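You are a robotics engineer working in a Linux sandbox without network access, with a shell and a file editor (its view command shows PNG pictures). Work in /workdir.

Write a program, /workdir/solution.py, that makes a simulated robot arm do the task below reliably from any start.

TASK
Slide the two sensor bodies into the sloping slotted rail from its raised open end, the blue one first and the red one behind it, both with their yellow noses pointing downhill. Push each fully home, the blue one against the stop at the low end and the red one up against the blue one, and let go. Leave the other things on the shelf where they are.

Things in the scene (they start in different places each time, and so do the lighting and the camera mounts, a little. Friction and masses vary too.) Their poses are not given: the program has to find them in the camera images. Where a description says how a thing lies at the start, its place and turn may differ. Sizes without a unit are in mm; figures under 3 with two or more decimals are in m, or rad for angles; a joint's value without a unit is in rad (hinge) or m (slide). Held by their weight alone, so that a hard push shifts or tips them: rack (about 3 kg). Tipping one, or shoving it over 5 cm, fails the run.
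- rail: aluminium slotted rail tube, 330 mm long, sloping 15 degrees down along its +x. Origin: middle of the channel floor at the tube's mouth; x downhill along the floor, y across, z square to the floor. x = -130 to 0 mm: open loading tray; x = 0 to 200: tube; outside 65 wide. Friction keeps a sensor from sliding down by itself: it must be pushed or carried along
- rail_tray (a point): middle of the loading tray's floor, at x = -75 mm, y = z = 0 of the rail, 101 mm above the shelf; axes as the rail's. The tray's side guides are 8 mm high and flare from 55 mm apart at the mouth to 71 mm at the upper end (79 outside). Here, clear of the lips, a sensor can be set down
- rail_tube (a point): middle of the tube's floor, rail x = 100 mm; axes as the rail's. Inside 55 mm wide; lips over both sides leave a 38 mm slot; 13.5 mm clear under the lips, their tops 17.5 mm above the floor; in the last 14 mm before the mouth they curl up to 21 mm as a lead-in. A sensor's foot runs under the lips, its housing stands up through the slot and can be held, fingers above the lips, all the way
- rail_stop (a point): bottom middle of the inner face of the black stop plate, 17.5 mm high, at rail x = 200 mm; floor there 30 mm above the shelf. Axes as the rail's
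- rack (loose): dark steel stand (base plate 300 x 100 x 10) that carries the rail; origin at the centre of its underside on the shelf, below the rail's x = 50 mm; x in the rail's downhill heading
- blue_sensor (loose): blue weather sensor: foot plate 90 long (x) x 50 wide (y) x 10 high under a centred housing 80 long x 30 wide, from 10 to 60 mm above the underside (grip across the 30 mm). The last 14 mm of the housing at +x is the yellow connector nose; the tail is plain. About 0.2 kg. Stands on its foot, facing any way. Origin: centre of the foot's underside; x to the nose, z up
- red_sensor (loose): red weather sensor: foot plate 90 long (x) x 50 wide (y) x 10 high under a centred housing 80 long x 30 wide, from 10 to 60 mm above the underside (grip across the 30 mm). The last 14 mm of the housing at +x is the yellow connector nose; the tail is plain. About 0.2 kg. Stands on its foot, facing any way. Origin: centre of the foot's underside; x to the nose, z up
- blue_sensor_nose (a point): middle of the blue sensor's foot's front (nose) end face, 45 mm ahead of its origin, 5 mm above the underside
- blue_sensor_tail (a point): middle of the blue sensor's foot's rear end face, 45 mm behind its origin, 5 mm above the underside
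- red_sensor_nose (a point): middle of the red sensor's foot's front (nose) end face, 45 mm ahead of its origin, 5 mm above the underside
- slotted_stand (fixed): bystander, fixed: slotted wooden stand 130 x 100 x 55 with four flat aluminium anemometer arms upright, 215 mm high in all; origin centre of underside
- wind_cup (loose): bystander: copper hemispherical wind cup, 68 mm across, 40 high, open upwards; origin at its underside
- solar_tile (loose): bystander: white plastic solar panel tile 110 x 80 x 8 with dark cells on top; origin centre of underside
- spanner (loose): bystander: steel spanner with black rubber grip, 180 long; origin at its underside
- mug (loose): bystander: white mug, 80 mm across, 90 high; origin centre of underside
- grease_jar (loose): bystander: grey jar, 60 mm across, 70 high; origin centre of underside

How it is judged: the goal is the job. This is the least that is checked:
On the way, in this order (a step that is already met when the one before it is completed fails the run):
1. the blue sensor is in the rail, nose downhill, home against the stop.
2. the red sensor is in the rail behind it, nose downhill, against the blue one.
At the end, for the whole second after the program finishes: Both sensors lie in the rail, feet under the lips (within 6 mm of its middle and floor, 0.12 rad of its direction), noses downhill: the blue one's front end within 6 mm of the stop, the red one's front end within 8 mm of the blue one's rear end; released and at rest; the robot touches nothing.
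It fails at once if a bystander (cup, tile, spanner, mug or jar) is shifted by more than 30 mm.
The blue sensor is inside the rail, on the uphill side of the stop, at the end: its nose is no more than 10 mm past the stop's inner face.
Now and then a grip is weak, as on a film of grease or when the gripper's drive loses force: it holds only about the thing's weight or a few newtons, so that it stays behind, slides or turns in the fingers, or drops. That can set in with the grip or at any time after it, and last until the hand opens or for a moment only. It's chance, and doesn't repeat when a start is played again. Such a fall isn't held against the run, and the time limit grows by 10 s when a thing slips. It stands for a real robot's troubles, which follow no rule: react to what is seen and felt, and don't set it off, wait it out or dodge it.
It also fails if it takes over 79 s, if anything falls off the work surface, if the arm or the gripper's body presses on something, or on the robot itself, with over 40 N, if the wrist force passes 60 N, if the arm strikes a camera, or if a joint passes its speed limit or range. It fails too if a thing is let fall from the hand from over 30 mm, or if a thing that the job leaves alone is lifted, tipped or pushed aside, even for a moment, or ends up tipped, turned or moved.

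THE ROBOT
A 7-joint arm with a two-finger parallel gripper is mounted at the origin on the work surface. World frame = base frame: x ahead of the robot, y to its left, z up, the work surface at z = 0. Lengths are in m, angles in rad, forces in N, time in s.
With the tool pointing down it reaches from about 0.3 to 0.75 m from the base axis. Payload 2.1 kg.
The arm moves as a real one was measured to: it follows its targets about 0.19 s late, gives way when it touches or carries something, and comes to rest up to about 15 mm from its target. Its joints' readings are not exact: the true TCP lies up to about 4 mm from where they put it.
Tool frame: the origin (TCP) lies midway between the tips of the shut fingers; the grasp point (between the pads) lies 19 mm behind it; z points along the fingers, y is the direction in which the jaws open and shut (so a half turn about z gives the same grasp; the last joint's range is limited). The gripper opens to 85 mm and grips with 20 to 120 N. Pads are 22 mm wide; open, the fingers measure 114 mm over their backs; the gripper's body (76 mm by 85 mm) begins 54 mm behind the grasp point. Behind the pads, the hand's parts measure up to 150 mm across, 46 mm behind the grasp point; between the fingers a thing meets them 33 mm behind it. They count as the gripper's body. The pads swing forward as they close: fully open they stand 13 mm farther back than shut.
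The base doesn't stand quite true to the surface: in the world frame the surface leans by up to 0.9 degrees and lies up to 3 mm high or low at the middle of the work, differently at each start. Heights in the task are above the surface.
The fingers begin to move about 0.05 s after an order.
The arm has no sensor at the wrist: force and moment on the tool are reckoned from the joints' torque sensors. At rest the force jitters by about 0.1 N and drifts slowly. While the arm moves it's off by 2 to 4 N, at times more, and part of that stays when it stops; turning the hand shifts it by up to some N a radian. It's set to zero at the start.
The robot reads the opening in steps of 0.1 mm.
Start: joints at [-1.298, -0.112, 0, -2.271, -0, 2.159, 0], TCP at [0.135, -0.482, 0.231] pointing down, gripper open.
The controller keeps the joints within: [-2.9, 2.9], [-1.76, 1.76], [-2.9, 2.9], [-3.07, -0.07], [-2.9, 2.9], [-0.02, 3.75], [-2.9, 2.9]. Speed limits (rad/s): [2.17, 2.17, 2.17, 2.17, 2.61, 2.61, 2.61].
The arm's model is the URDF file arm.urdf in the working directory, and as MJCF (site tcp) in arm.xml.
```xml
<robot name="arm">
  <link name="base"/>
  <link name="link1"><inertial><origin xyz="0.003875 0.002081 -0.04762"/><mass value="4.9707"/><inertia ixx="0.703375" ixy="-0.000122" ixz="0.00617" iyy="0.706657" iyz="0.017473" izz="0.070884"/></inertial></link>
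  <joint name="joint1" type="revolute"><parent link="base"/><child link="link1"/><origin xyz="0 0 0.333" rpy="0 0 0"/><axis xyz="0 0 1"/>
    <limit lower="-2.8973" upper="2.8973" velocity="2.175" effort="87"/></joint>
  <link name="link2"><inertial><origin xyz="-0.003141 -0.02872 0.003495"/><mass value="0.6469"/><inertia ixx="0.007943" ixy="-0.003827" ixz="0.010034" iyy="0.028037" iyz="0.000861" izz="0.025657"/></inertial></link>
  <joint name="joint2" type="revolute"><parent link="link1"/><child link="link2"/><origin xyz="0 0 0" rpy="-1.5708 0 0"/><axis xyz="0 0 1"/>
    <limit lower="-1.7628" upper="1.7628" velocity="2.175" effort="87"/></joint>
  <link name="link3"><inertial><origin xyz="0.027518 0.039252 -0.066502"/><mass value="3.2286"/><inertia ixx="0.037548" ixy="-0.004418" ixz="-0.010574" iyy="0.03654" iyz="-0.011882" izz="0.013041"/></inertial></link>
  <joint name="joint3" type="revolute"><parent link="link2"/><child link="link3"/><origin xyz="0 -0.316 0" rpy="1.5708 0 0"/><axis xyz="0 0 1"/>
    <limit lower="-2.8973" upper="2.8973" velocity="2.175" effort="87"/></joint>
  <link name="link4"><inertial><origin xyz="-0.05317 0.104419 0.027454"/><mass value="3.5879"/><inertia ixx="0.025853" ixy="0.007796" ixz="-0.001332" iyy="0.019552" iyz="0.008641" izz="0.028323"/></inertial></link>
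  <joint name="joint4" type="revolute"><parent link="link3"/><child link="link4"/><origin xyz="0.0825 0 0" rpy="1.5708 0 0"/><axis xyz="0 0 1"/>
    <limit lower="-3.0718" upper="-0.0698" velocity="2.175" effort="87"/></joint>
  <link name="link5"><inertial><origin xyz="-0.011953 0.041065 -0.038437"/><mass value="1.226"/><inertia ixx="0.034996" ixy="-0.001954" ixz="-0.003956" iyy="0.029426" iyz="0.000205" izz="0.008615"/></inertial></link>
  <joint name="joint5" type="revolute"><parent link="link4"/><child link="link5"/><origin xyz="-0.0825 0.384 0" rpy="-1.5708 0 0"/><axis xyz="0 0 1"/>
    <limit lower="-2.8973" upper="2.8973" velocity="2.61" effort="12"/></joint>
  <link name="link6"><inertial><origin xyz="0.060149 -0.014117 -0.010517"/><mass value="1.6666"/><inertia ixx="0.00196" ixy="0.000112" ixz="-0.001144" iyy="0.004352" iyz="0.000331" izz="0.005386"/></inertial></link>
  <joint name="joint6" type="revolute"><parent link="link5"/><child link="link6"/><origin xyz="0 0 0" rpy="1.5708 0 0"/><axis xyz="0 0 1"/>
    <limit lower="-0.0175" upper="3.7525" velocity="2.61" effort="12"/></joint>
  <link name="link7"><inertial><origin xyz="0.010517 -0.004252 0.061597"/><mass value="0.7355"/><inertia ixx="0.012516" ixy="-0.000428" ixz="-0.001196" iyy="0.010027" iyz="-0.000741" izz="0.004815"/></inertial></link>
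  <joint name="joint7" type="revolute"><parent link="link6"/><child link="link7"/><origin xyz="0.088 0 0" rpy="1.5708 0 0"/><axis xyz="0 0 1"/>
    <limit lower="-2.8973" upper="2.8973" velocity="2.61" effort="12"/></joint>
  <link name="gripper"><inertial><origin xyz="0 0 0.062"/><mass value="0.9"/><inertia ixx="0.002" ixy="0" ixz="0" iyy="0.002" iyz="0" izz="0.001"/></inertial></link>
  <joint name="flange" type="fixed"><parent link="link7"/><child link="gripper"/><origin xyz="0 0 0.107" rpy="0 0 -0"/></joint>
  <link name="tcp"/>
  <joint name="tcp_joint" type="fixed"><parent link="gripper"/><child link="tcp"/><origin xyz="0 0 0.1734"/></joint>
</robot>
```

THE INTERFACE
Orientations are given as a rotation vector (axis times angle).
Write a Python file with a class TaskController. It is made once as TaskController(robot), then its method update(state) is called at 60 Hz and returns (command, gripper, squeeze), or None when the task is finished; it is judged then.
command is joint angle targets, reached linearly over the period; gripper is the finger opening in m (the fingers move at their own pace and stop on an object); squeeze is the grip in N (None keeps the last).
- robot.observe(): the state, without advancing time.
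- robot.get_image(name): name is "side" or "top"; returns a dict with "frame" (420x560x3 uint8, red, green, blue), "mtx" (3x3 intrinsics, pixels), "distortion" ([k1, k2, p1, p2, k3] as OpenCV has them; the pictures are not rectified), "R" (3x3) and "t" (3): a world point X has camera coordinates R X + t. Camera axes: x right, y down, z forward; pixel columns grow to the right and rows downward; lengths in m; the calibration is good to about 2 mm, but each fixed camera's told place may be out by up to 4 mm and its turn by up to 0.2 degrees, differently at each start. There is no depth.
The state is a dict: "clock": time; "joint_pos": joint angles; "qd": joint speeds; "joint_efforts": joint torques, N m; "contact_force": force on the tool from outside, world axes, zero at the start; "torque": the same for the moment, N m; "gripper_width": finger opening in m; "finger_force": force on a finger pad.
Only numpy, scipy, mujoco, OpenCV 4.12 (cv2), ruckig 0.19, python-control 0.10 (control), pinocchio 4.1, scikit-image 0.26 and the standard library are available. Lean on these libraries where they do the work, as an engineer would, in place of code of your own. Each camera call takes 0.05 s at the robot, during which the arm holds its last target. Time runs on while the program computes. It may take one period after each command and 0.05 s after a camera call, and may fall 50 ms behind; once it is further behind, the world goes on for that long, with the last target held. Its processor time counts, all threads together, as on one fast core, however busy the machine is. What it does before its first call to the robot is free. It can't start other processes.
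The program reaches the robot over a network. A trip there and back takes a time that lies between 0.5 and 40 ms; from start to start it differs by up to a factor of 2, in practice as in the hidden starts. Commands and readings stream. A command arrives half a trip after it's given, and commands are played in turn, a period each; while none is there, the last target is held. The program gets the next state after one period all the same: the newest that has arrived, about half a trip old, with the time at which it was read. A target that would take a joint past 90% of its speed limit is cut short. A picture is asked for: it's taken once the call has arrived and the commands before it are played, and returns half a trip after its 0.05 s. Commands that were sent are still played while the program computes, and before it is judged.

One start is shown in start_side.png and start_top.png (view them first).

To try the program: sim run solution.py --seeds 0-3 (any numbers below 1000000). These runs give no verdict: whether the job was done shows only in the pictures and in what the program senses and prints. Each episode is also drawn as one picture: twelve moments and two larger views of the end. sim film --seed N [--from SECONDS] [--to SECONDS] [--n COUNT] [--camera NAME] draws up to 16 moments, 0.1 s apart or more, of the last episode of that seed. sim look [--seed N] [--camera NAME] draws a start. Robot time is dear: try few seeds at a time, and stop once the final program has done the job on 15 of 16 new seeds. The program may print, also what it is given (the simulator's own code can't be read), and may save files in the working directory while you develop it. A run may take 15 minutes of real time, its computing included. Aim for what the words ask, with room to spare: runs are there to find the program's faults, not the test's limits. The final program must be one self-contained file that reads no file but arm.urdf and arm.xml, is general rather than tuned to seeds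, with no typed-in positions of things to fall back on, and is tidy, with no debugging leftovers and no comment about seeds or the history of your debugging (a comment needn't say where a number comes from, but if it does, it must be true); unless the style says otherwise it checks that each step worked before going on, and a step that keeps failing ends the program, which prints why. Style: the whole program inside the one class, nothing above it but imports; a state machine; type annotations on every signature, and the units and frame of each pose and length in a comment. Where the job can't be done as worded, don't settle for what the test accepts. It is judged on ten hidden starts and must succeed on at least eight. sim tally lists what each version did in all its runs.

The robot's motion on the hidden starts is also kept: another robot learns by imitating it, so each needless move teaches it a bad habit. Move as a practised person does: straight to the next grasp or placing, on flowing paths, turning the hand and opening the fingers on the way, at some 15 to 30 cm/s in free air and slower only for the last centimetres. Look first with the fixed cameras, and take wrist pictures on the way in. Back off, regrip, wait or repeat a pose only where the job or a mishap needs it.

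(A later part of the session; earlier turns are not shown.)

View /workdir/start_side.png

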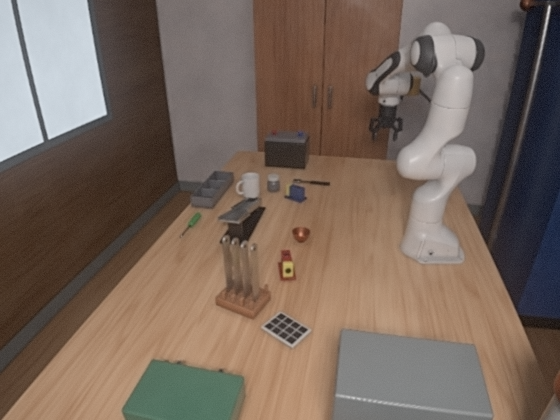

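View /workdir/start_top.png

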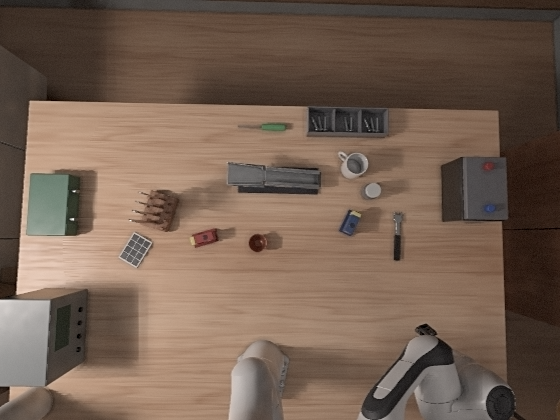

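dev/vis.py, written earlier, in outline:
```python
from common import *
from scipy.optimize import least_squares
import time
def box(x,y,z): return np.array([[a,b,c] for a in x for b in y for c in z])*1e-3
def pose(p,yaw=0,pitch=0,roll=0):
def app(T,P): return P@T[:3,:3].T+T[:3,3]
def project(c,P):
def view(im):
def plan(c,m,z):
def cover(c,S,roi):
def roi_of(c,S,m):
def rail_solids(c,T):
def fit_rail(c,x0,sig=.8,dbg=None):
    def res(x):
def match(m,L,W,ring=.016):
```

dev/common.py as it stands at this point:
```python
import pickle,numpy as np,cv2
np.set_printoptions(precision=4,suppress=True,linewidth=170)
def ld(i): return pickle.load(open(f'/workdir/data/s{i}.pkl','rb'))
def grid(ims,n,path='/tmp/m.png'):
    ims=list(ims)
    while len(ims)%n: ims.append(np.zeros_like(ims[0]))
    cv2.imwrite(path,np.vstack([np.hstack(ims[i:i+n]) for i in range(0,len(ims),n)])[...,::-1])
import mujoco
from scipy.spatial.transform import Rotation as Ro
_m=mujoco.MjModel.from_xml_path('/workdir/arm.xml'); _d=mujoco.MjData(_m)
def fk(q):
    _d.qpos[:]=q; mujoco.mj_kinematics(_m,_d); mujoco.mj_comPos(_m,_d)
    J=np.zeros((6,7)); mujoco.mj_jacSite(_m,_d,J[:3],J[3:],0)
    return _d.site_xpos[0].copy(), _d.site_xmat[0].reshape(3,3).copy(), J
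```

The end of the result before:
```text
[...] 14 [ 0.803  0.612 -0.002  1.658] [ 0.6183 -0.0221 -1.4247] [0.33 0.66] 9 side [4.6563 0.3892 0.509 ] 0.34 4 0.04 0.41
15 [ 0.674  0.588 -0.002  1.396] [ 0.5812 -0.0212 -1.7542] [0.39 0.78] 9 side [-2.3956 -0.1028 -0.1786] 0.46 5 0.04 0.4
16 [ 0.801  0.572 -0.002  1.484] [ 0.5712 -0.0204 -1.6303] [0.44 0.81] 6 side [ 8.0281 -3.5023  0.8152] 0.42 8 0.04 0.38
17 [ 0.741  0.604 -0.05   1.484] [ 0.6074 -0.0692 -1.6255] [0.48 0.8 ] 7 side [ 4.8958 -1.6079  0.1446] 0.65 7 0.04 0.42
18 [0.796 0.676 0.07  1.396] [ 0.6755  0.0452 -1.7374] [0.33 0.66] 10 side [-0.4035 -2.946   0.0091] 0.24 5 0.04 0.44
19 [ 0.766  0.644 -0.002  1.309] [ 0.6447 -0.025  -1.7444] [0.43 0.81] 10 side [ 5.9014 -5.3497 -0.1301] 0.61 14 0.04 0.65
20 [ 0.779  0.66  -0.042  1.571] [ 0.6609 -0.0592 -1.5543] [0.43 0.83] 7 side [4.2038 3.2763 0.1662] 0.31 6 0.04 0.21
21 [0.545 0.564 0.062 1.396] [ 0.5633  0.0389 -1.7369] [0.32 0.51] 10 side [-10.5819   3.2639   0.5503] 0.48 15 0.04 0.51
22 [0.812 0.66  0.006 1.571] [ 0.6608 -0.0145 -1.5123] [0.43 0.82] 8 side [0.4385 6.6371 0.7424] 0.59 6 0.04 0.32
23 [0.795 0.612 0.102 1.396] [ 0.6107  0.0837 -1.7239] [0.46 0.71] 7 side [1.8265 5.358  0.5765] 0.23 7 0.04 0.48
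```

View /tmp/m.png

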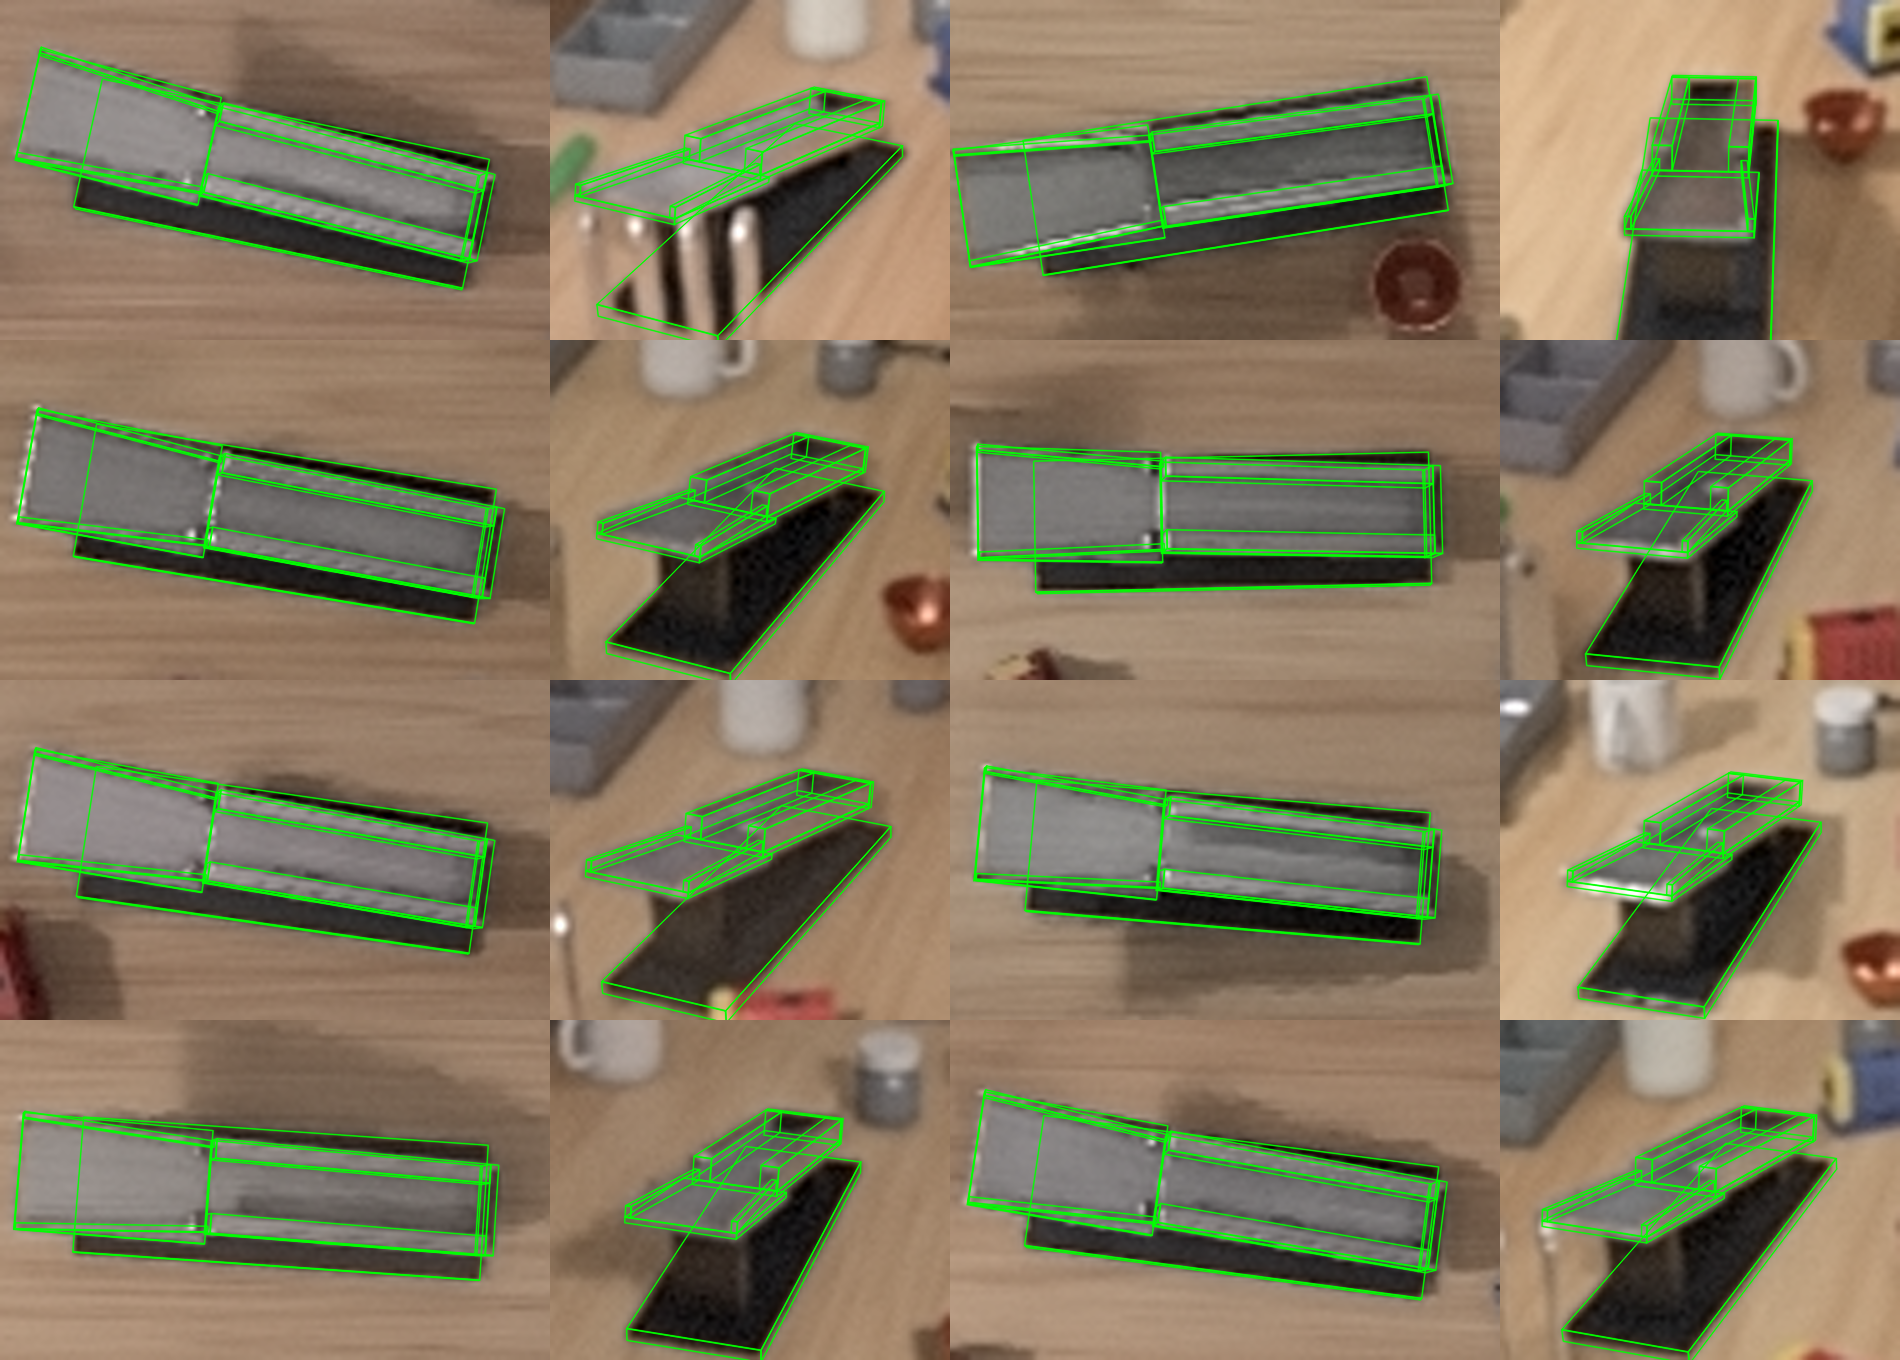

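```bash
cd /workdir/dev; cat > vis2.py <<'E'
from vis import *
import vis
old=vis.rail_solids
def mk(g):
    def f(c,T):
        S=list(old(c,T)); b=box((g[0],g[1]),(-g[2],g[2]),(10,0)); b[1::2,2]=.03+.2*np.sin(SL)-(b[1::2,0]+.05*np.cos(SL))*np.tan(SL)-.004
        S.insert(1,b); return np.array(S)
    return f
V=[]
for i in (1,2,3,5,6,7,9,10,11,15,17,19,22):
    d=ld(i); top,side=view(d['top']),view(d['side'])
    grey=np.clip((.65-top['s']/np.maximum(top['Y'],.4))*2.5,0,1); m=match(plan(top,grey,.05),.335,.1)
    x,q,n=fit_rail(top,np.array([m[1],m[2]-.02,m[3]-np.pi])); V.append((side,x,fit_rail(side,x)[0]))
for g in [(-120,-80,25),(-110,-90,25),(-120,-100,25),(-130,-100,25),(-120,-90,25),(-120,-90,28),(-120,-90,22),(-110,-80,25),(-100,-80,25),(-100,-70,25)]:
    vis.rail_solids=mk(g); r=[fit_rail(s,xs) for s,x,xs in V]
    D=np.array([a[0]-v[1] for a,v in zip(r,V)])*[1e3,1e3,57.3]
    print(g,np.mean([a[1] for a in r]).round(4),D.mean(0),D.std(0))
E
OMP_NUM_THREADS=1 OPENBLAS_NUM_THREADS=1 python3 vis2.py
```

```bash
cd /workdir/dev; cat > vis3.py <<'E'
from vis import *
from scipy import ndimage
def sensor_solids(c,T):
    e=app(np.linalg.inv(T),c['eye'])
    S=[box((-45,45),(-25,25),(0,10)),box((-40,26),(-15,15),(10,60)),box((26,40),(-15,15),(10,60))]; tint=[1,1,-1]
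    o=[0,1,2] if e[0]>.026 else [0,2,1]
    return np.array(S)[o],np.array(tint)[o]
def fit_sensor(c,x0,dbg=None):
    T=pose([*x0[:2],0],x0[2]); S,tint=sensor_solids(c,T); roi=roi_of(c,app(T,S),7); a,b,e,f=roi
    y=c['w'][b:f,a:e].ravel(); B=np.repeat(np.c_[tint>0,tint<0],3,0).astype(np.float32); P=1.5*(np.eye(9)-B@np.linalg.pinv(B))+1e-3*np.eye(9)
    def res(x):
        C=cv2.GaussianBlur(cover(c,app(pose([*x[:2],0],x[2]),S),roi),(0,0),SIG).reshape(len(y),-1)
        al=np.linalg.solve(C.T@C+P,C.T@y)
        if dbg is not None: dbg[:]=[y.reshape(f-b,e-a),(C@al).reshape(f-b,e-a),al]
        return (y-C@al).astype(float)
    sc=np.array([1,1,30.])*.001
    r=least_squares(lambda u:res(x0+(u-100)*sc),np.full(3,100.),diff_step=.003,loss='soft_l1',f_scale=.1,xtol=5e-4,ftol=1e-4,max_nfev=15)
    return x0+(r.x-100)*sc,1-(r.fun**2).sum()/(y**2).sum(),r.nfev
SIG=1.3
if __name__=='__main__':
  out=[];Q=[]
  for i in range(24):
    d=ld(i); top,side=view(d['top']),view(d['side'])
    w,s=plan(top,top['w'],.05),plan(top,top['s'],.05); reach=abs(np.hypot(GX,GY)-.53)<.25
    yel=cv2.blur(np.maximum(-w,0),(3,3))
    for n,m in(('b',np.minimum(w,-s)),('r',np.minimum(w,s)-.5*np.maximum(s-1.6*w,0))):
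        sc=np.minimum(cv2.blur(np.clip(m,0,1),(5,5)),2*ndimage.maximum_filter(yel,11))*reach; k=np.unravel_index(sc.argmax(),sc.shape)
        near=np.hypot(GX-GX[k],GY-GY[k])<.06; P=np.dstack([GX,GY])
        cb=np.average(P[near],0,np.clip(m,0,1)[near]**2); cy=np.average(P[near],0,yel[near]**3); yaw=np.arctan2(*(cy-cb)[::-1])
        x0=np.r_[cb+.007*np.array([np.cos(yaw),np.sin(yaw)]),yaw]; t0=time.process_time(); d1=[];d2=[]
        x,q,nf=fit_sensor(top,x0,d1); xs,qs,_=fit_sensor(side,x,d2);Q.append((q,qs))
        print(i,n,round(float(sc.max()),2),round(float((sc*(np.hypot(GX-GX[k],GY-GY[k])>.07)).max()),2),x,((x-x0)*[1e3,1e3,57.3]).round(0),round(q,2),nf,'side',((xs-x)*[1e3,1e3,57.3]).round(1),round(qs,2),round(time.process_time()-t0,3),d1[2][[2,5,8]].round(1))
        for c,xx in((top,x),(side,xs)):
            T=pose([*xx[:2],0],xx[2]); u=project(c,app(T,np.array([[0,0,.03]])))[0].astype(int)
            out.append(draw(c,app(T,sensor_solids(c,T)[0]),(u[0]-20,u[1]-20,u[0]+20,u[1]+20),4))
  grid(out,12);print(np.mean(Q,0))
E
OMP_NUM_THREADS=1 OPENBLAS_NUM_THREADS=1 python3 vis3.py
```

View /tmp/m.png

```text
(-120, -80, 25) 0.6247 [1.0209 1.5345 0.0795] [5.1368 6.6063 0.6314]
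(-110, -90, 25) 0.6237 [1.6105 2.5915 0.0389] [5.4428 6.2495 0.6508]
(-120, -100, 25) 0.6271 [0.9643 1.5053 0.0684] [5.1047 6.6631 0.633 ]
(-130, -100, 25) 0.6128 [0.5825 0.7125 0.1627] [5.0933 7.0093 0.5947]
(-120, -90, 25) 0.626 [1.0718 1.6241 0.0803] [5.1429 6.57   0.6275]
(-120, -90, 28) 0.6178 [0.7162 1.1194 0.1245] [5.0947 6.7102 0.6282]
(-120, -90, 22) 0.6276 [1.2956 2.0061 0.0544] [5.2537 6.4705 0.6499]
(-110, -80, 25) 0.6225 [1.5821 2.5362 0.0446] [5.4415 6.2336 0.6472]
(-100, -80, 25) 0.6102 [1.7077 2.553  0.0714] [5.5842 6.2139 0.6501]
(-100, -70, 25) 0.6099 [1.6678 2.4993 0.077 ] [5.5688 6.2517 0.6508]
```

```text
0 b 0.37 0.0 [ 0.5709 -0.2446  2.3883] [-0. -1. -2.] 0.96 5 side [-1.7  7.5 -0.8] 0.97 0.04 [ 0.4  0.4 -0.6]
0 r 0.58 0.04 [0.3656 0.3531 1.9133] [-1.  6.  2.] 0.97 5 side [-1.1 -5.3  0.3] 0.97 0.033 [ 0.6 -0.7  0.7]
1 b 0.28 0.0 [ 0.4561 -0.2131  2.2101] [-3. -2. -6.] 0.9 8 side [ 2.5 -2.5  0.6] 0.56 0.044 [ 0.3  0.3 -0.6]
1 r 0.52 0.09 [0.3374 0.2994 1.1364] [ -6.   6. -12.] 0.97 7 side [ 2.4 -4.5  1.2] 0.97 0.053 [ 0.6 -0.6  0.8]
2 b 0.24 0.0 [ 0.398  -0.1947  0.8129] [ 1. -1.  2.] 0.92 5 side [0.7 4.5 0.3] 0.98 0.044 [ 0.3  0.3 -0.4]
2 r 0.3 0.04 [ 0.4471  0.3461 -0.9128] [ 3.  5. -7.] 0.96 6 side [ 0.9 -3.7 -2.5] 0.98 0.036 [ 0.5  0.9 -0.3]
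3 b 0.29 0.0 [ 0.5408 -0.2861 -1.5219] [ 1. -6. -1.] 0.96 7 side [2.9 8.5 1.9] 0.93 0.044 [ 0.3 -0.4  0.3]
3 r 0.26 0.03 [0.5148 0.1156 0.4501] [ 1.  5. -1.] 0.88 5 side [ 1.   5.1 -1.6] 0.92 0.039 [ 0.6 -0.3  0.9]
4 b 0.32 0.0 [ 0.4425 -0.1549  0.3697] [ 1. -3.  5.] 0.91 5 side [0.4 6.2 6. ] 0.76 0.039 [ 0.3  0.3 -0.5]
4 r 0.34 0.1 [0.555  0.2161 0.263 ] [ 1.  6. -9.] 0.96 6 side [-0.  -0.1 -0.5] 0.98 0.03 [ 0.6 -0.5  1. ]
5 b 0.34 0.0 [0.4965 0.2077 2.5619] [ 0.  6. 11.] 0.94 7 side [ 1.7 -4.2  1.1] 0.95 0.044 [ 0.3 -0.5  0.4]
5 r 0.31 0.06 [ 0.4381 -0.2207 -1.3916] [ 0. -3.  6.] 0.97 5 side [ 0.9  9.5 -0.6] 0.99 0.042 [ 0.7 -0.4  0.9]
6 b 0.11 0.0 [0.381  0.3194 0.5258] [-0.  0. -2.] 0.94 5 side [ 1.5 -7.1 -0.7] 0.98 0.043 [ 0.1 -0.6  0.3]
6 r 0.36 0.06 [ 0.3887 -0.3423  1.2395] [ 0. -0.  2.] 0.96 5 side [  0.7 -11.1  -0.4] 0.96 0.033 [ 0.5  0.6 -0.4]
7 b 0.36 0.0 [ 0.5554 -0.2587  0.5369] [ 4. -6. 13.] 0.97 6 side [ 5.2 -0.8  3.9] 0.97 0.037 [ 0.3 -0.6  0.4]
7 r 0.27 0.08 [ 0.4759  0.2164 -0.342 ] [  2.   6. -12.] 0.97 6 side [ 5.6 -1.7 -3.7] 0.98 0.048 [ 0.5 -0.5  0.9]
8 b 0.25 0.0 [ 0.4593  0.1534 -2.5602] [-2.  4.  7.] 0.95 5 side [ 0.8 -7.9 -2.5] 0.92 0.037 [ 0.2  0.3 -0.6]
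8 r 0.43 0.04 [ 0.3674 -0.3299  2.5382] [ -5.  -7. -17.] 0.97 7 side [ -0.7 -11.1  -3.9] 0.98 0.042 [ 0.5 -0.7  0.7]
9 b 0.33 0.0 [ 0.4312  0.3153 -1.8807] [-3.  2.  9.] 0.95 5 side [-4.2 13.1  2.6] 0.96 0.058 [ 0.3  0.4 -0.4]
9 r 0.3 0.05 [ 0.3502 -0.3422 -2.9768] [  2.  -7. -14.] 0.98 5 side [ 1.5 14.   8.1] 0.99 0.04 [ 0.6 -0.4  0.8]
10 b 0.28 0.0 [ 0.432  -0.1774  0.4022] [ 1. -2.  5.] 0.95 5 side [ 6.6 -1.   6. ] 0.89 0.039 [ 0.3  0.3 -0.7]
10 r 0.54 0.04 [0.4175 0.2108 1.6175] [-1.  3. -1.] 0.97 4 side [ 6.4 -2.5 -2. ] 0.96 0.033 [ 0.7 -0.7  0.7]
11 b 0.23 0.0 [0.5232 0.3182 2.0054] [3. 6. 8.] 0.91 6 side [7.4 6.5 0.7] 0.9 0.039 [ 0.2 -0.6  0.3]
11 r 0.52 0.06 [ 0.4273 -0.2477  2.0998] [-4. -2. -7.] 0.97 5 side [10.1  3.4  0.6] 0.96 0.039 [ 0.5  0.7 -0.5]
12 b 0.31 0.0 [ 0.367  -0.2592 -1.6042] [-4. -8.  6.] 0.96 11 side [ 4.6 -9.2 -2.7] 0.96 0.054 [ 0.3 -0.8  0.3]
12 r 0.55 0.03 [ 0.4995  0.2364 -1.4851] [ 2. -1. -2.] 0.95 7 side [ 3.5 -3.8  1.1] 0.99 0.044 [ 0.7  0.9 -0.6]
13 b 0.28 0.0 [ 0.5031 -0.0986 -2.2034] [ 0. -2. -4.] 0.93 5 side [-4.1 -2.5 -0.9] 0.4 0.038 [ 0.3 -0.5  0.3]
13 r 0.36 0.03 [0.4419 0.3822 2.8028] [-1.  4.  6.] 0.96 5 side [-5.9 -7.9  1.2] 0.98 0.033 [ 0.3 -0.4  0.8]
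14 b 0.29 0.0 [0.4969 0.1779 0.2762] [ 1.  4. -8.] 0.9 6 side [ 4.8 -3.6  0.3] 0.96 0.038 [ 0.2 -0.4  0.3]
14 r 0.27 0.06 [ 0.4931 -0.1621 -0.3847] [ 0. -3.  6.] 0.97 4 side [ 2.7 -0.3  0.3] 0.97 0.033 [ 0.8 -0.4  0.9]
15 b 0.19 0.0 [ 0.4345  0.2941 -0.3783] [ 0.  2. -5.] 0.95 5 side [ 0.2 -5.7  3.1] 0.95 0.041 [ 0.1  0.3 -0.6]
15 r 0.32 0.07 [ 0.4396 -0.0417 -0.3842] [2. 0. 2.] 0.95 4 side [-4.   5.   2.7] 0.99 0.032 [ 0.8  1.1 -0.7]
16 b 0.34 0.0 [ 0.459  -0.2217 -1.1077] [ 0. -5.  4.] 0.95 7 side [ 6.7 -7.8  3.3] 0.83 0.031 [ 0.4 -0.7  0.4]
16 r 0.55 0.07 [0.4198 0.1976 3.0282] [-2.  6. 10.] 0.96 5 side [ 4.7 -2.   0.6] 0.98 0.021 [ 0.7 -0.6  1. ]
17 b 0.18 0.0 [ 0.4408  0.2631 -1.0483] [ 0.  5. -4.] 0.94 5 side [  3.5 -14.6   0.2] 0.97 0.029 [ 0.3  0.3 -0.4]
17 r 0.3 0.03 [ 0.3593 -0.3358  1.8879] [ -4.  -1. -10.] 0.98 5 side [ 3.  -4.1  2.6] 0.96 0.022 [ 0.5  0.6 -0.3]
18 b 0.28 0.0 [0.5273 0.1614 3.1779] [-2.  4.  7.] 0.95 6 side [-0.2  0.1 -0.7] 0.85 0.035 [ 0.2  0.3 -0.6]
18 r 0.41 0.08 [ 0.5102 -0.3009 -1.4442] [ 1. -3.  0.] 0.98 5 side [-2.1  6.9  1.4] 0.99 0.037 [ 0.9 -0.5  1.1]
19 b 0.14 0.0 [0.3356 0.328  2.9182] [3. 1. 3.] 0.94 5 side [ 3.6 -7.4 -0.2] 0.98 0.05 [ 0.2 -0.4  0.3]
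19 r 0.19 0.06 [ 0.4521 -0.2806 -1.5664] [ 0.  0. -1.] 0.97 4 side [1.6 4.1 0.8] 0.99 0.031 [ 0.7 -0.3  0.8]
20 b 0.3 0.0 [ 0.4922  0.0721 -2.7337] [-1.  2.  2.] 0.94 4 side [ 4.   1.9 -0.7] 0.97 0.029 [ 0.3  0.4 -0.5]
20 r 0.28 0.07 [ 0.48   -0.3326 -0.071 ] [ 1. -8. 13.] 0.97 6 side [ 2.3  0.3 -7.2] 0.99 0.041 [ 0.6 -0.4  0.7]
21 b 0.18 0.0 [ 0.4826  0.2607 -1.4459] [-1.  6.  1.] 0.96 5 side [-8.4 -2.4  0.4] 0.97 0.04 [ 0.3  0.4 -0.3]
21 r 0.19 0.06 [ 0.3847 -0.2348  1.4575] [-2.  0. -3.] 0.97 3 side [-6.6 -5.6 -1.9] 0.97 0.03 [ 0.6  0.7 -0.2]
22 b 0.26 0.01 [ 0.5615  0.3072 -0.1137] [ 3.  5. -9.] 0.91 6 side [-1.9  4.9  1. ] 0.82 0.046 [ 0.2 -0.5  0.3]
22 r 0.24 0.1 [ 0.4256 -0.1424 -1.3013] [ 1. -2.  8.] 0.97 6 side [-2.9 29.   0.4] 0.94 0.052 [ 0.9 -0.4  1.1]
23 b 0.26 0.0 [ 0.5425 -0.1687 -1.0049] [ 2. -5. -2.] 0.93 5 side [-0.2 -1.1  1.3] 0.16 0.029 [ 0.2 -0.5  0.3]
23 r 0.25 0.07 [0.4207 0.2375 0.7949] [ -0.   6. -13.] 0.97 6 side [-1.6  5.1  2.2] 0.98 0.043 [ 0.5 -0.3  0.9]
[0.9514 0.9157]
```

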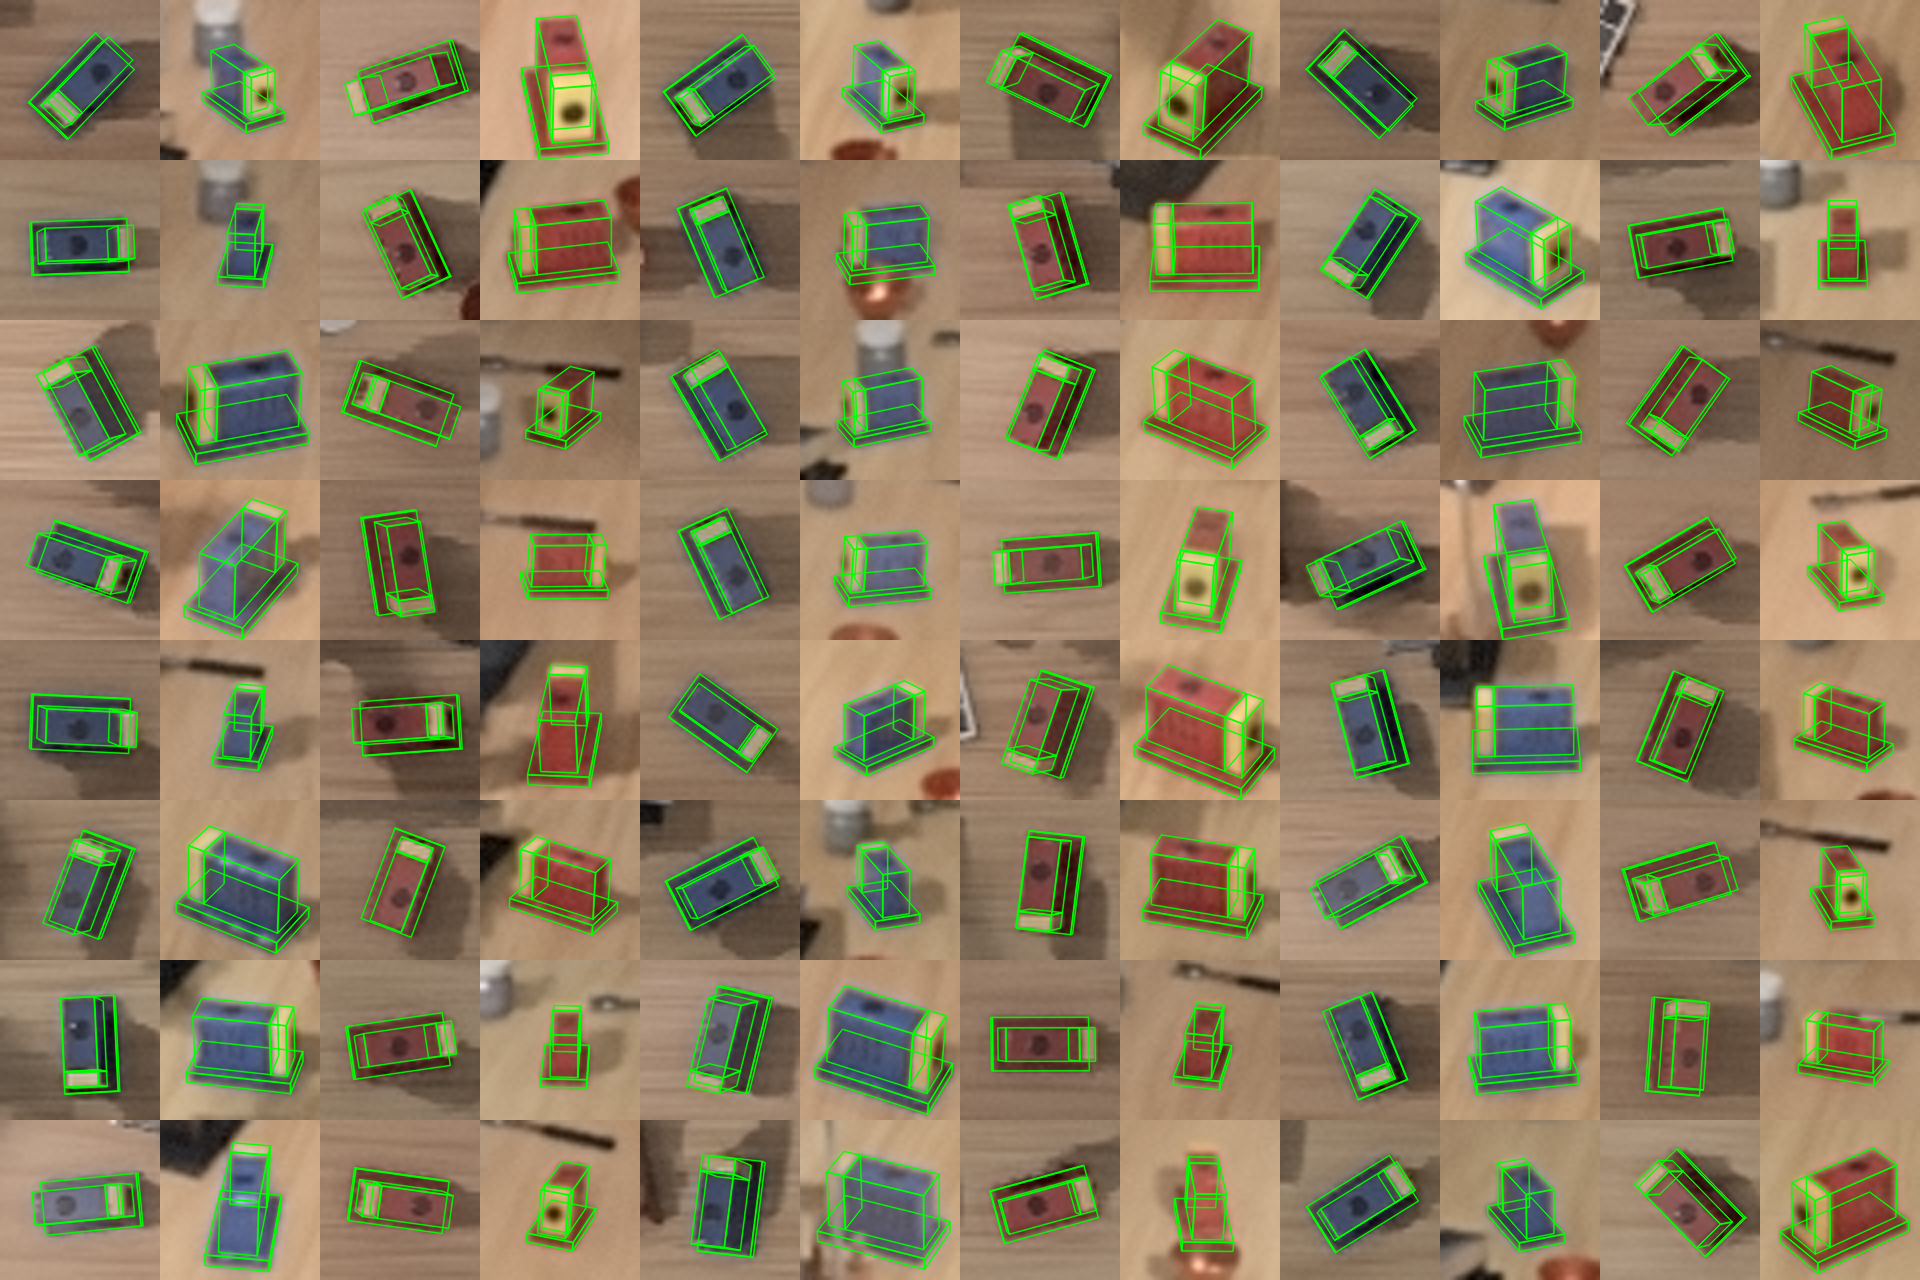

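```bash
cd /workdir/dev; cat > armsim.py <<'E'
from common import *
KQ=np.array([40,30,50,25,35,25,10.]);DQ=np.array([4,6,5,5,3,2,1.]);KX=np.array([400]*3+[15]*3);DX=np.array([37]*3+[2]*3)
class Arm:
    def __init__(s,q,fr,delay=5,visc=0,load=0,lp=0):
        s.m=mujoco.MjModel.from_xml_path('/workdir/arm.xml'); s.m.opt.timestep=1/480; s.m.opt.gravity[:]=0; s.m.opt.integrator=3
        s.m.dof_frictionloss[:]=fr; s.m.dof_solimp[:,:2]=.999; s.m.dof_solref[:,0]=.005; s.m.dof_damping[:]=DQ+visc
        s.d=mujoco.MjData(s.m); s.d.qpos[:]=q; s.buf=[q.copy()]*(delay+1); s.F=np.zeros(3); s.lp=lp; s.f=q.copy(); mujoco.mj_forward(s.m,s.d)
    def step(s,qc):
        s.buf.append(qc.copy()); a=s.buf.pop(0); b=s.buf[0]; m,d=s.m,s.d; J=np.zeros((6,7))
        for k in range(8):
            mujoco.mj_step1(m,d); mujoco.mj_jacBody(m,d,J[:3],J[3:],8)
            s.f+=(a+(b-a)*(k+1)/8-s.f)/(1+s.lp*480); e=s.f-d.qpos
            d.qfrc_applied[:]=KQ*e+J.T@(KX*(J@e)-DX*(J@d.qvel))+J[:3].T@s.F; mujoco.mj_step2(m,d)
        return d.qpos.copy(),d.qvel.copy()
if __name__=='__main__':
    import glob
    from scipy.optimize import least_squares
    L=pickle.load(open(glob.glob('../data/id_*')[0],'rb'))
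    qc=np.array([l[0] for l in L]); q=np.array([l[2]['joint_pos'] for l in L])
    fr=np.array([.7,1,.6,.9,.9,.8,.35])
    def run(fr,*a,**k):
        A=Arm(q[0],fr,*a,**k); return np.array([A.step(c)[0] for c in qc])-q
    for dl,lp in((2,0),(3,0),(4,0),(5,0),(6,0),(1,.05),(2,.03),(2,.05),(3,.03)): print(dl,lp,run(fr,dl,lp=lp).std(0)*1e3)
    for dl in (2,4):
        r=least_squares(lambda x:run(x[:7],dl,visc=x[8:],lp=x[7]).ravel(),np.r_[fr,.02,[.1]*7],diff_step=.03,bounds=(0,5),max_nfev=8); print(dl,r.x,r.fun.reshape(-1,7).std(0)*1e3)
E
time python3 armsim.py
```

```text
2 0 [14.8357  9.3473  4.4931  8.9161  3.8332  6.6777 30.0201]
3 0 [11.5689  7.1561  4.076   6.705   2.87    4.6802 21.8521]
4 0 [ 8.3322  5.0329  3.7997  4.6237  2.0165  2.7631 13.6973]
5 0 [5.1872 3.1258 3.6965 2.9654 1.4787 1.3599 5.6314]
6 0 [2.5138 2.134  3.7811 2.6864 1.6122 2.1384 3.1481]
1 0.05 [ 8.2746  4.9524  3.8919  4.6276  2.0113  2.7887 13.7504]
2 0.03 [ 8.9502  5.4122  3.8747  5.014   2.1679  3.1173 15.329 ]
2 0.05 [5.0847 2.9981 3.7918 2.9944 1.4779 1.5201 5.7328]
3 0.03 [5.7617 3.4203 3.737  3.2299 1.54   1.5484 7.2321]
2 [0.665  0.3327 0.7296 1.0086 1.0166 0.8063 0.3609 0.0473 2.742  4.8351 0.0925 0.     0.4768 0.0002 0.3145] [1.4818 4.3125 1.3786 3.3725 1.5079 1.4566 1.9692]
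4 [0.6628 0.3332 0.7297 1.0164 1.0185 0.8115 0.3622 0.014  2.7492 4.8198 0.3459 0.     0.4762 0.0007 0.3178] [1.3716 4.2514 1.4424 3.277  1.4956 1.2935 1.3483]

real	1m17.705s
user	1m21.317s
sys	0m0.204s
```

```bash
cd /workdir/dev; cat > tune.py <<'E'
from armsim import *
import common, matplotlib; matplotlib.use('Agg'); import matplotlib.pyplot as plt
FR=np.array([.7,.95,.65,.9,.9,.8,.35]); dt=1/60
def strokes(p0,legs,sm):
    inc=[]
    for p,v in legs:
        d=np.array(p)-p0; n=max(int(max(np.linalg.norm(d[:3])/v,abs(d[3])/1.6)*60),1); inc+=[d/n]*n; p0=np.array(p)
    w=np.hanning(int(sm*60)+2)[1:-1]; w/=w.sum(); inc=np.array(inc)
    return np.array([np.convolve(inc[:,j],w) for j in range(5)]).T
q0=np.array([-1.298,-.112,0,-2.271,0,2.159,0]); p0=np.r_[fk(q0)[0],-1.298,0]
u=np.array([0,-np.cos(.262),-np.sin(.262),0,0]); n=np.array([0,-np.sin(.262),np.cos(.262),0,0]); T=np.array([.62,.1,.133,-1.57,.262])
def traj(g):
    G=np.array([g[0],g[1],.031,g[2],0]); up=np.array([0,0,1,0,0])
    a=strokes(p0,[([.36,-.15,.2,-.5,0],.28),(G+up*.13,.28),(G+up*.025,.22),(G,.09)],.6); b=strokes(G,[(G+up*.15,.22),(T+n*.05,.28),(T,.06),(T+u*.21,.12),(T+u*.24,.04)],.6)
    inc=np.vstack([a,np.zeros((24,5)),b,np.zeros((30,5))]); P=p0+np.cumsum(inc,0); q=q0.copy(); Q=[]
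    for x in P:
        Rt=(Ro.from_euler('ZYX',[x[3],x[4],np.pi])).as_matrix()
        for _ in range(2):
            a_,b_,J=fk(q); e=np.r_[x[:3]-a_,Ro.from_matrix(Rt@b_.T).as_rotvec()]; Jp=np.linalg.pinv(J); z=np.zeros(7); z[2]=-.02*q[2]; q=q+Jp@e+z-Jp@J@z
        Q.append(q)
    return P,np.array(Q),len(a)
def run(tr,lam=0,kp=0,ki=0,v0=.01,ff=.9,lp=.5,fs=1,delay=6):
    P,Q,na=tr; A=Arm(q0,FR*fs,delay-1,lp=.01); q=q0; Qd=np.diff(Q,axis=0,prepend=Q[:1])*60; Qdd=np.diff(Qd,axis=0,prepend=Qd[:1])*60; I=np.zeros(7); f=np.zeros(7); E=[];C=[]
    for k in range(len(Q)):
        held=k>na+30; A.F[2]=-2.3*held
        _,R,J=fk(Q[k]); mujoco.mj_forward(common._m,common._d); Mq=np.zeros(7); mujoco.mj_mulM(common._m,common._d,Mq,Qdd[k])
        Jf=J.copy(); Jf[:3]+=np.cross(J[3:].T,-.1734*R[:,2]).T; K=np.diag(KQ)+Jf.T@(KX[:,None]*Jf); D=np.diag(DQ)+Jf.T@(DX[:,None]*Jf)
        e=Q[max(k-6,0)]-q; I=np.clip(I+ki*dt*(K@e),-FR,FR)
        f+=lp*(ff*FR*np.tanh((Qd[k]+lam*e)/v0)-f)
        c=Q[k]+kp*e+np.linalg.solve(K,Mq+D@Qd[k]+f+I+J[2]*2*held); C.append(c-Q[k])
        q,_=A.step(c); a,b,_=fk(q); a2,b2,_=fk(Q[max(k-delay+1,0)]); E.append(np.r_[(a-a2)*1e3,Ro.from_matrix(b@b2.T).as_rotvec(degrees=True)])
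    return np.array(E),np.array(C)
TR=[traj(g) for g in((.42,.25,1.0),(.45,-.25,-2.),(.5,.2,-1.2))]
if __name__=='__main__':
  for kw in [dict(),dict(kp=.5),dict(ki=2),dict(kp=.5,ki=2),dict(kp=.5,ki=4),dict(kp=1,ki=3),dict(lam=2),dict(lam=2,v0=.03),dict(lam=3,v0=.02,kp=.3,ki=1.5),dict(lam=2,v0=.02,kp=.5,ki=2,ff=.7),dict(lam=4,v0=.04,kp=.5,ki=2,ff=.8),dict(v0=.03,kp=.7,ki=3,ff=.8)]:
    o=[]
    for fs,dl in((1,6),(.7,7),(1.4,5)):
        r=[]
        for tr in TR:
            E,C=run(tr,fs=fs,delay=dl,**kw); na=tr[2]
            r.append([np.linalg.norm(E[na-10:na+20,:3],axis=1).max(),abs(E[-230:,0]).max(),abs(E[-230:,2]).max(),abs(E[-230:,3:]).max(),np.abs(np.diff(C,2,axis=0)).mean()*1e3])
        o.append(np.max(r,0).round(1))
    print(*o,kw)
E
time OMP_NUM_THREADS=1 python3 tune.py
```

```text
[0.6 1.2 0.8 0.2 0.2] [1.  2.6 1.2 0.4 0.2] [2.3 4.6 2.4 0.7 0.2] {}
[0.8 1.1 1.1 0.2 0.2] [1.  2.8 1.8 0.6 0.2] [2.1 3.6 2.5 0.5 0.2] {'kp': 0.5}
[1.6 1.4 1.  0.8 0.2] [4.5 5.7 1.9 1.4 0.2] [3.  4.6 3.  0.8 0.2] {'ki': 2}
[1.  1.  1.8 0.5 0.2] [2.5 4.3 1.9 1.2 0.2] [2.3 4.4 2.8 0.7 0.2] {'kp': 0.5, 'ki': 2}
[2.  1.3 2.3 0.4 0.2] [3.1 4.5 2.3 1.1 0.2] [3.4 4.5 3.  0.7 0.2] {'kp': 0.5, 'ki': 4}
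[3.2 1.7 3.5 0.6 0.2] [9.3 4.1 4.7 1.1 0.2] [2.2 3.5 4.1 0.6 0.2] {'kp': 1, 'ki': 3}
[0.6 1.2 0.8 0.2 0.2] [1.1 2.4 1.2 0.4 0.2] [2.3 4.4 2.5 0.7 0.2] {'lam': 2}
[0.8 2.  0.9 0.4 0.1] [1.1 2.4 1.3 0.4 0.1] [2.4 5.  2.5 0.8 0.1] {'lam': 2, 'v0': 0.03}
[1.3 1.4 1.6 0.6 0.1] [3.1 4.2 1.4 1.3 0.2] [2.  4.5 2.7 0.7 0.1] {'lam': 3, 'v0': 0.02, 'kp': 0.3, 'ki': 1.5}
[1.2 2.2 2.3 0.5 0.1] [2.3 2.8 1.6 1.1 0.1] [2.4 5.2 3.1 0.9 0.1] {'lam': 2, 'v0': 0.02, 'kp': 0.5, 'ki': 2, 'ff': 0.7}
[1.1 2.6 2.  0.5 0.1] [2.3 3.2 1.6 1.1 0.1] [2.4 4.9 2.9 0.8 0.1] {'lam': 4, 'v0': 0.04, 'kp': 0.5, 'ki': 2, 'ff': 0.8}
[1.4 2.3 2.1 0.4 0.1] [2.5 3.  2.1 1.  0.1] [3.1 4.7 3.2 0.8 0.1] {'v0': 0.03, 'kp': 0.7, 'ki': 3, 'ff': 0.8}

real	0m35.577s
user	0m35.175s
sys	0m0.133s
```

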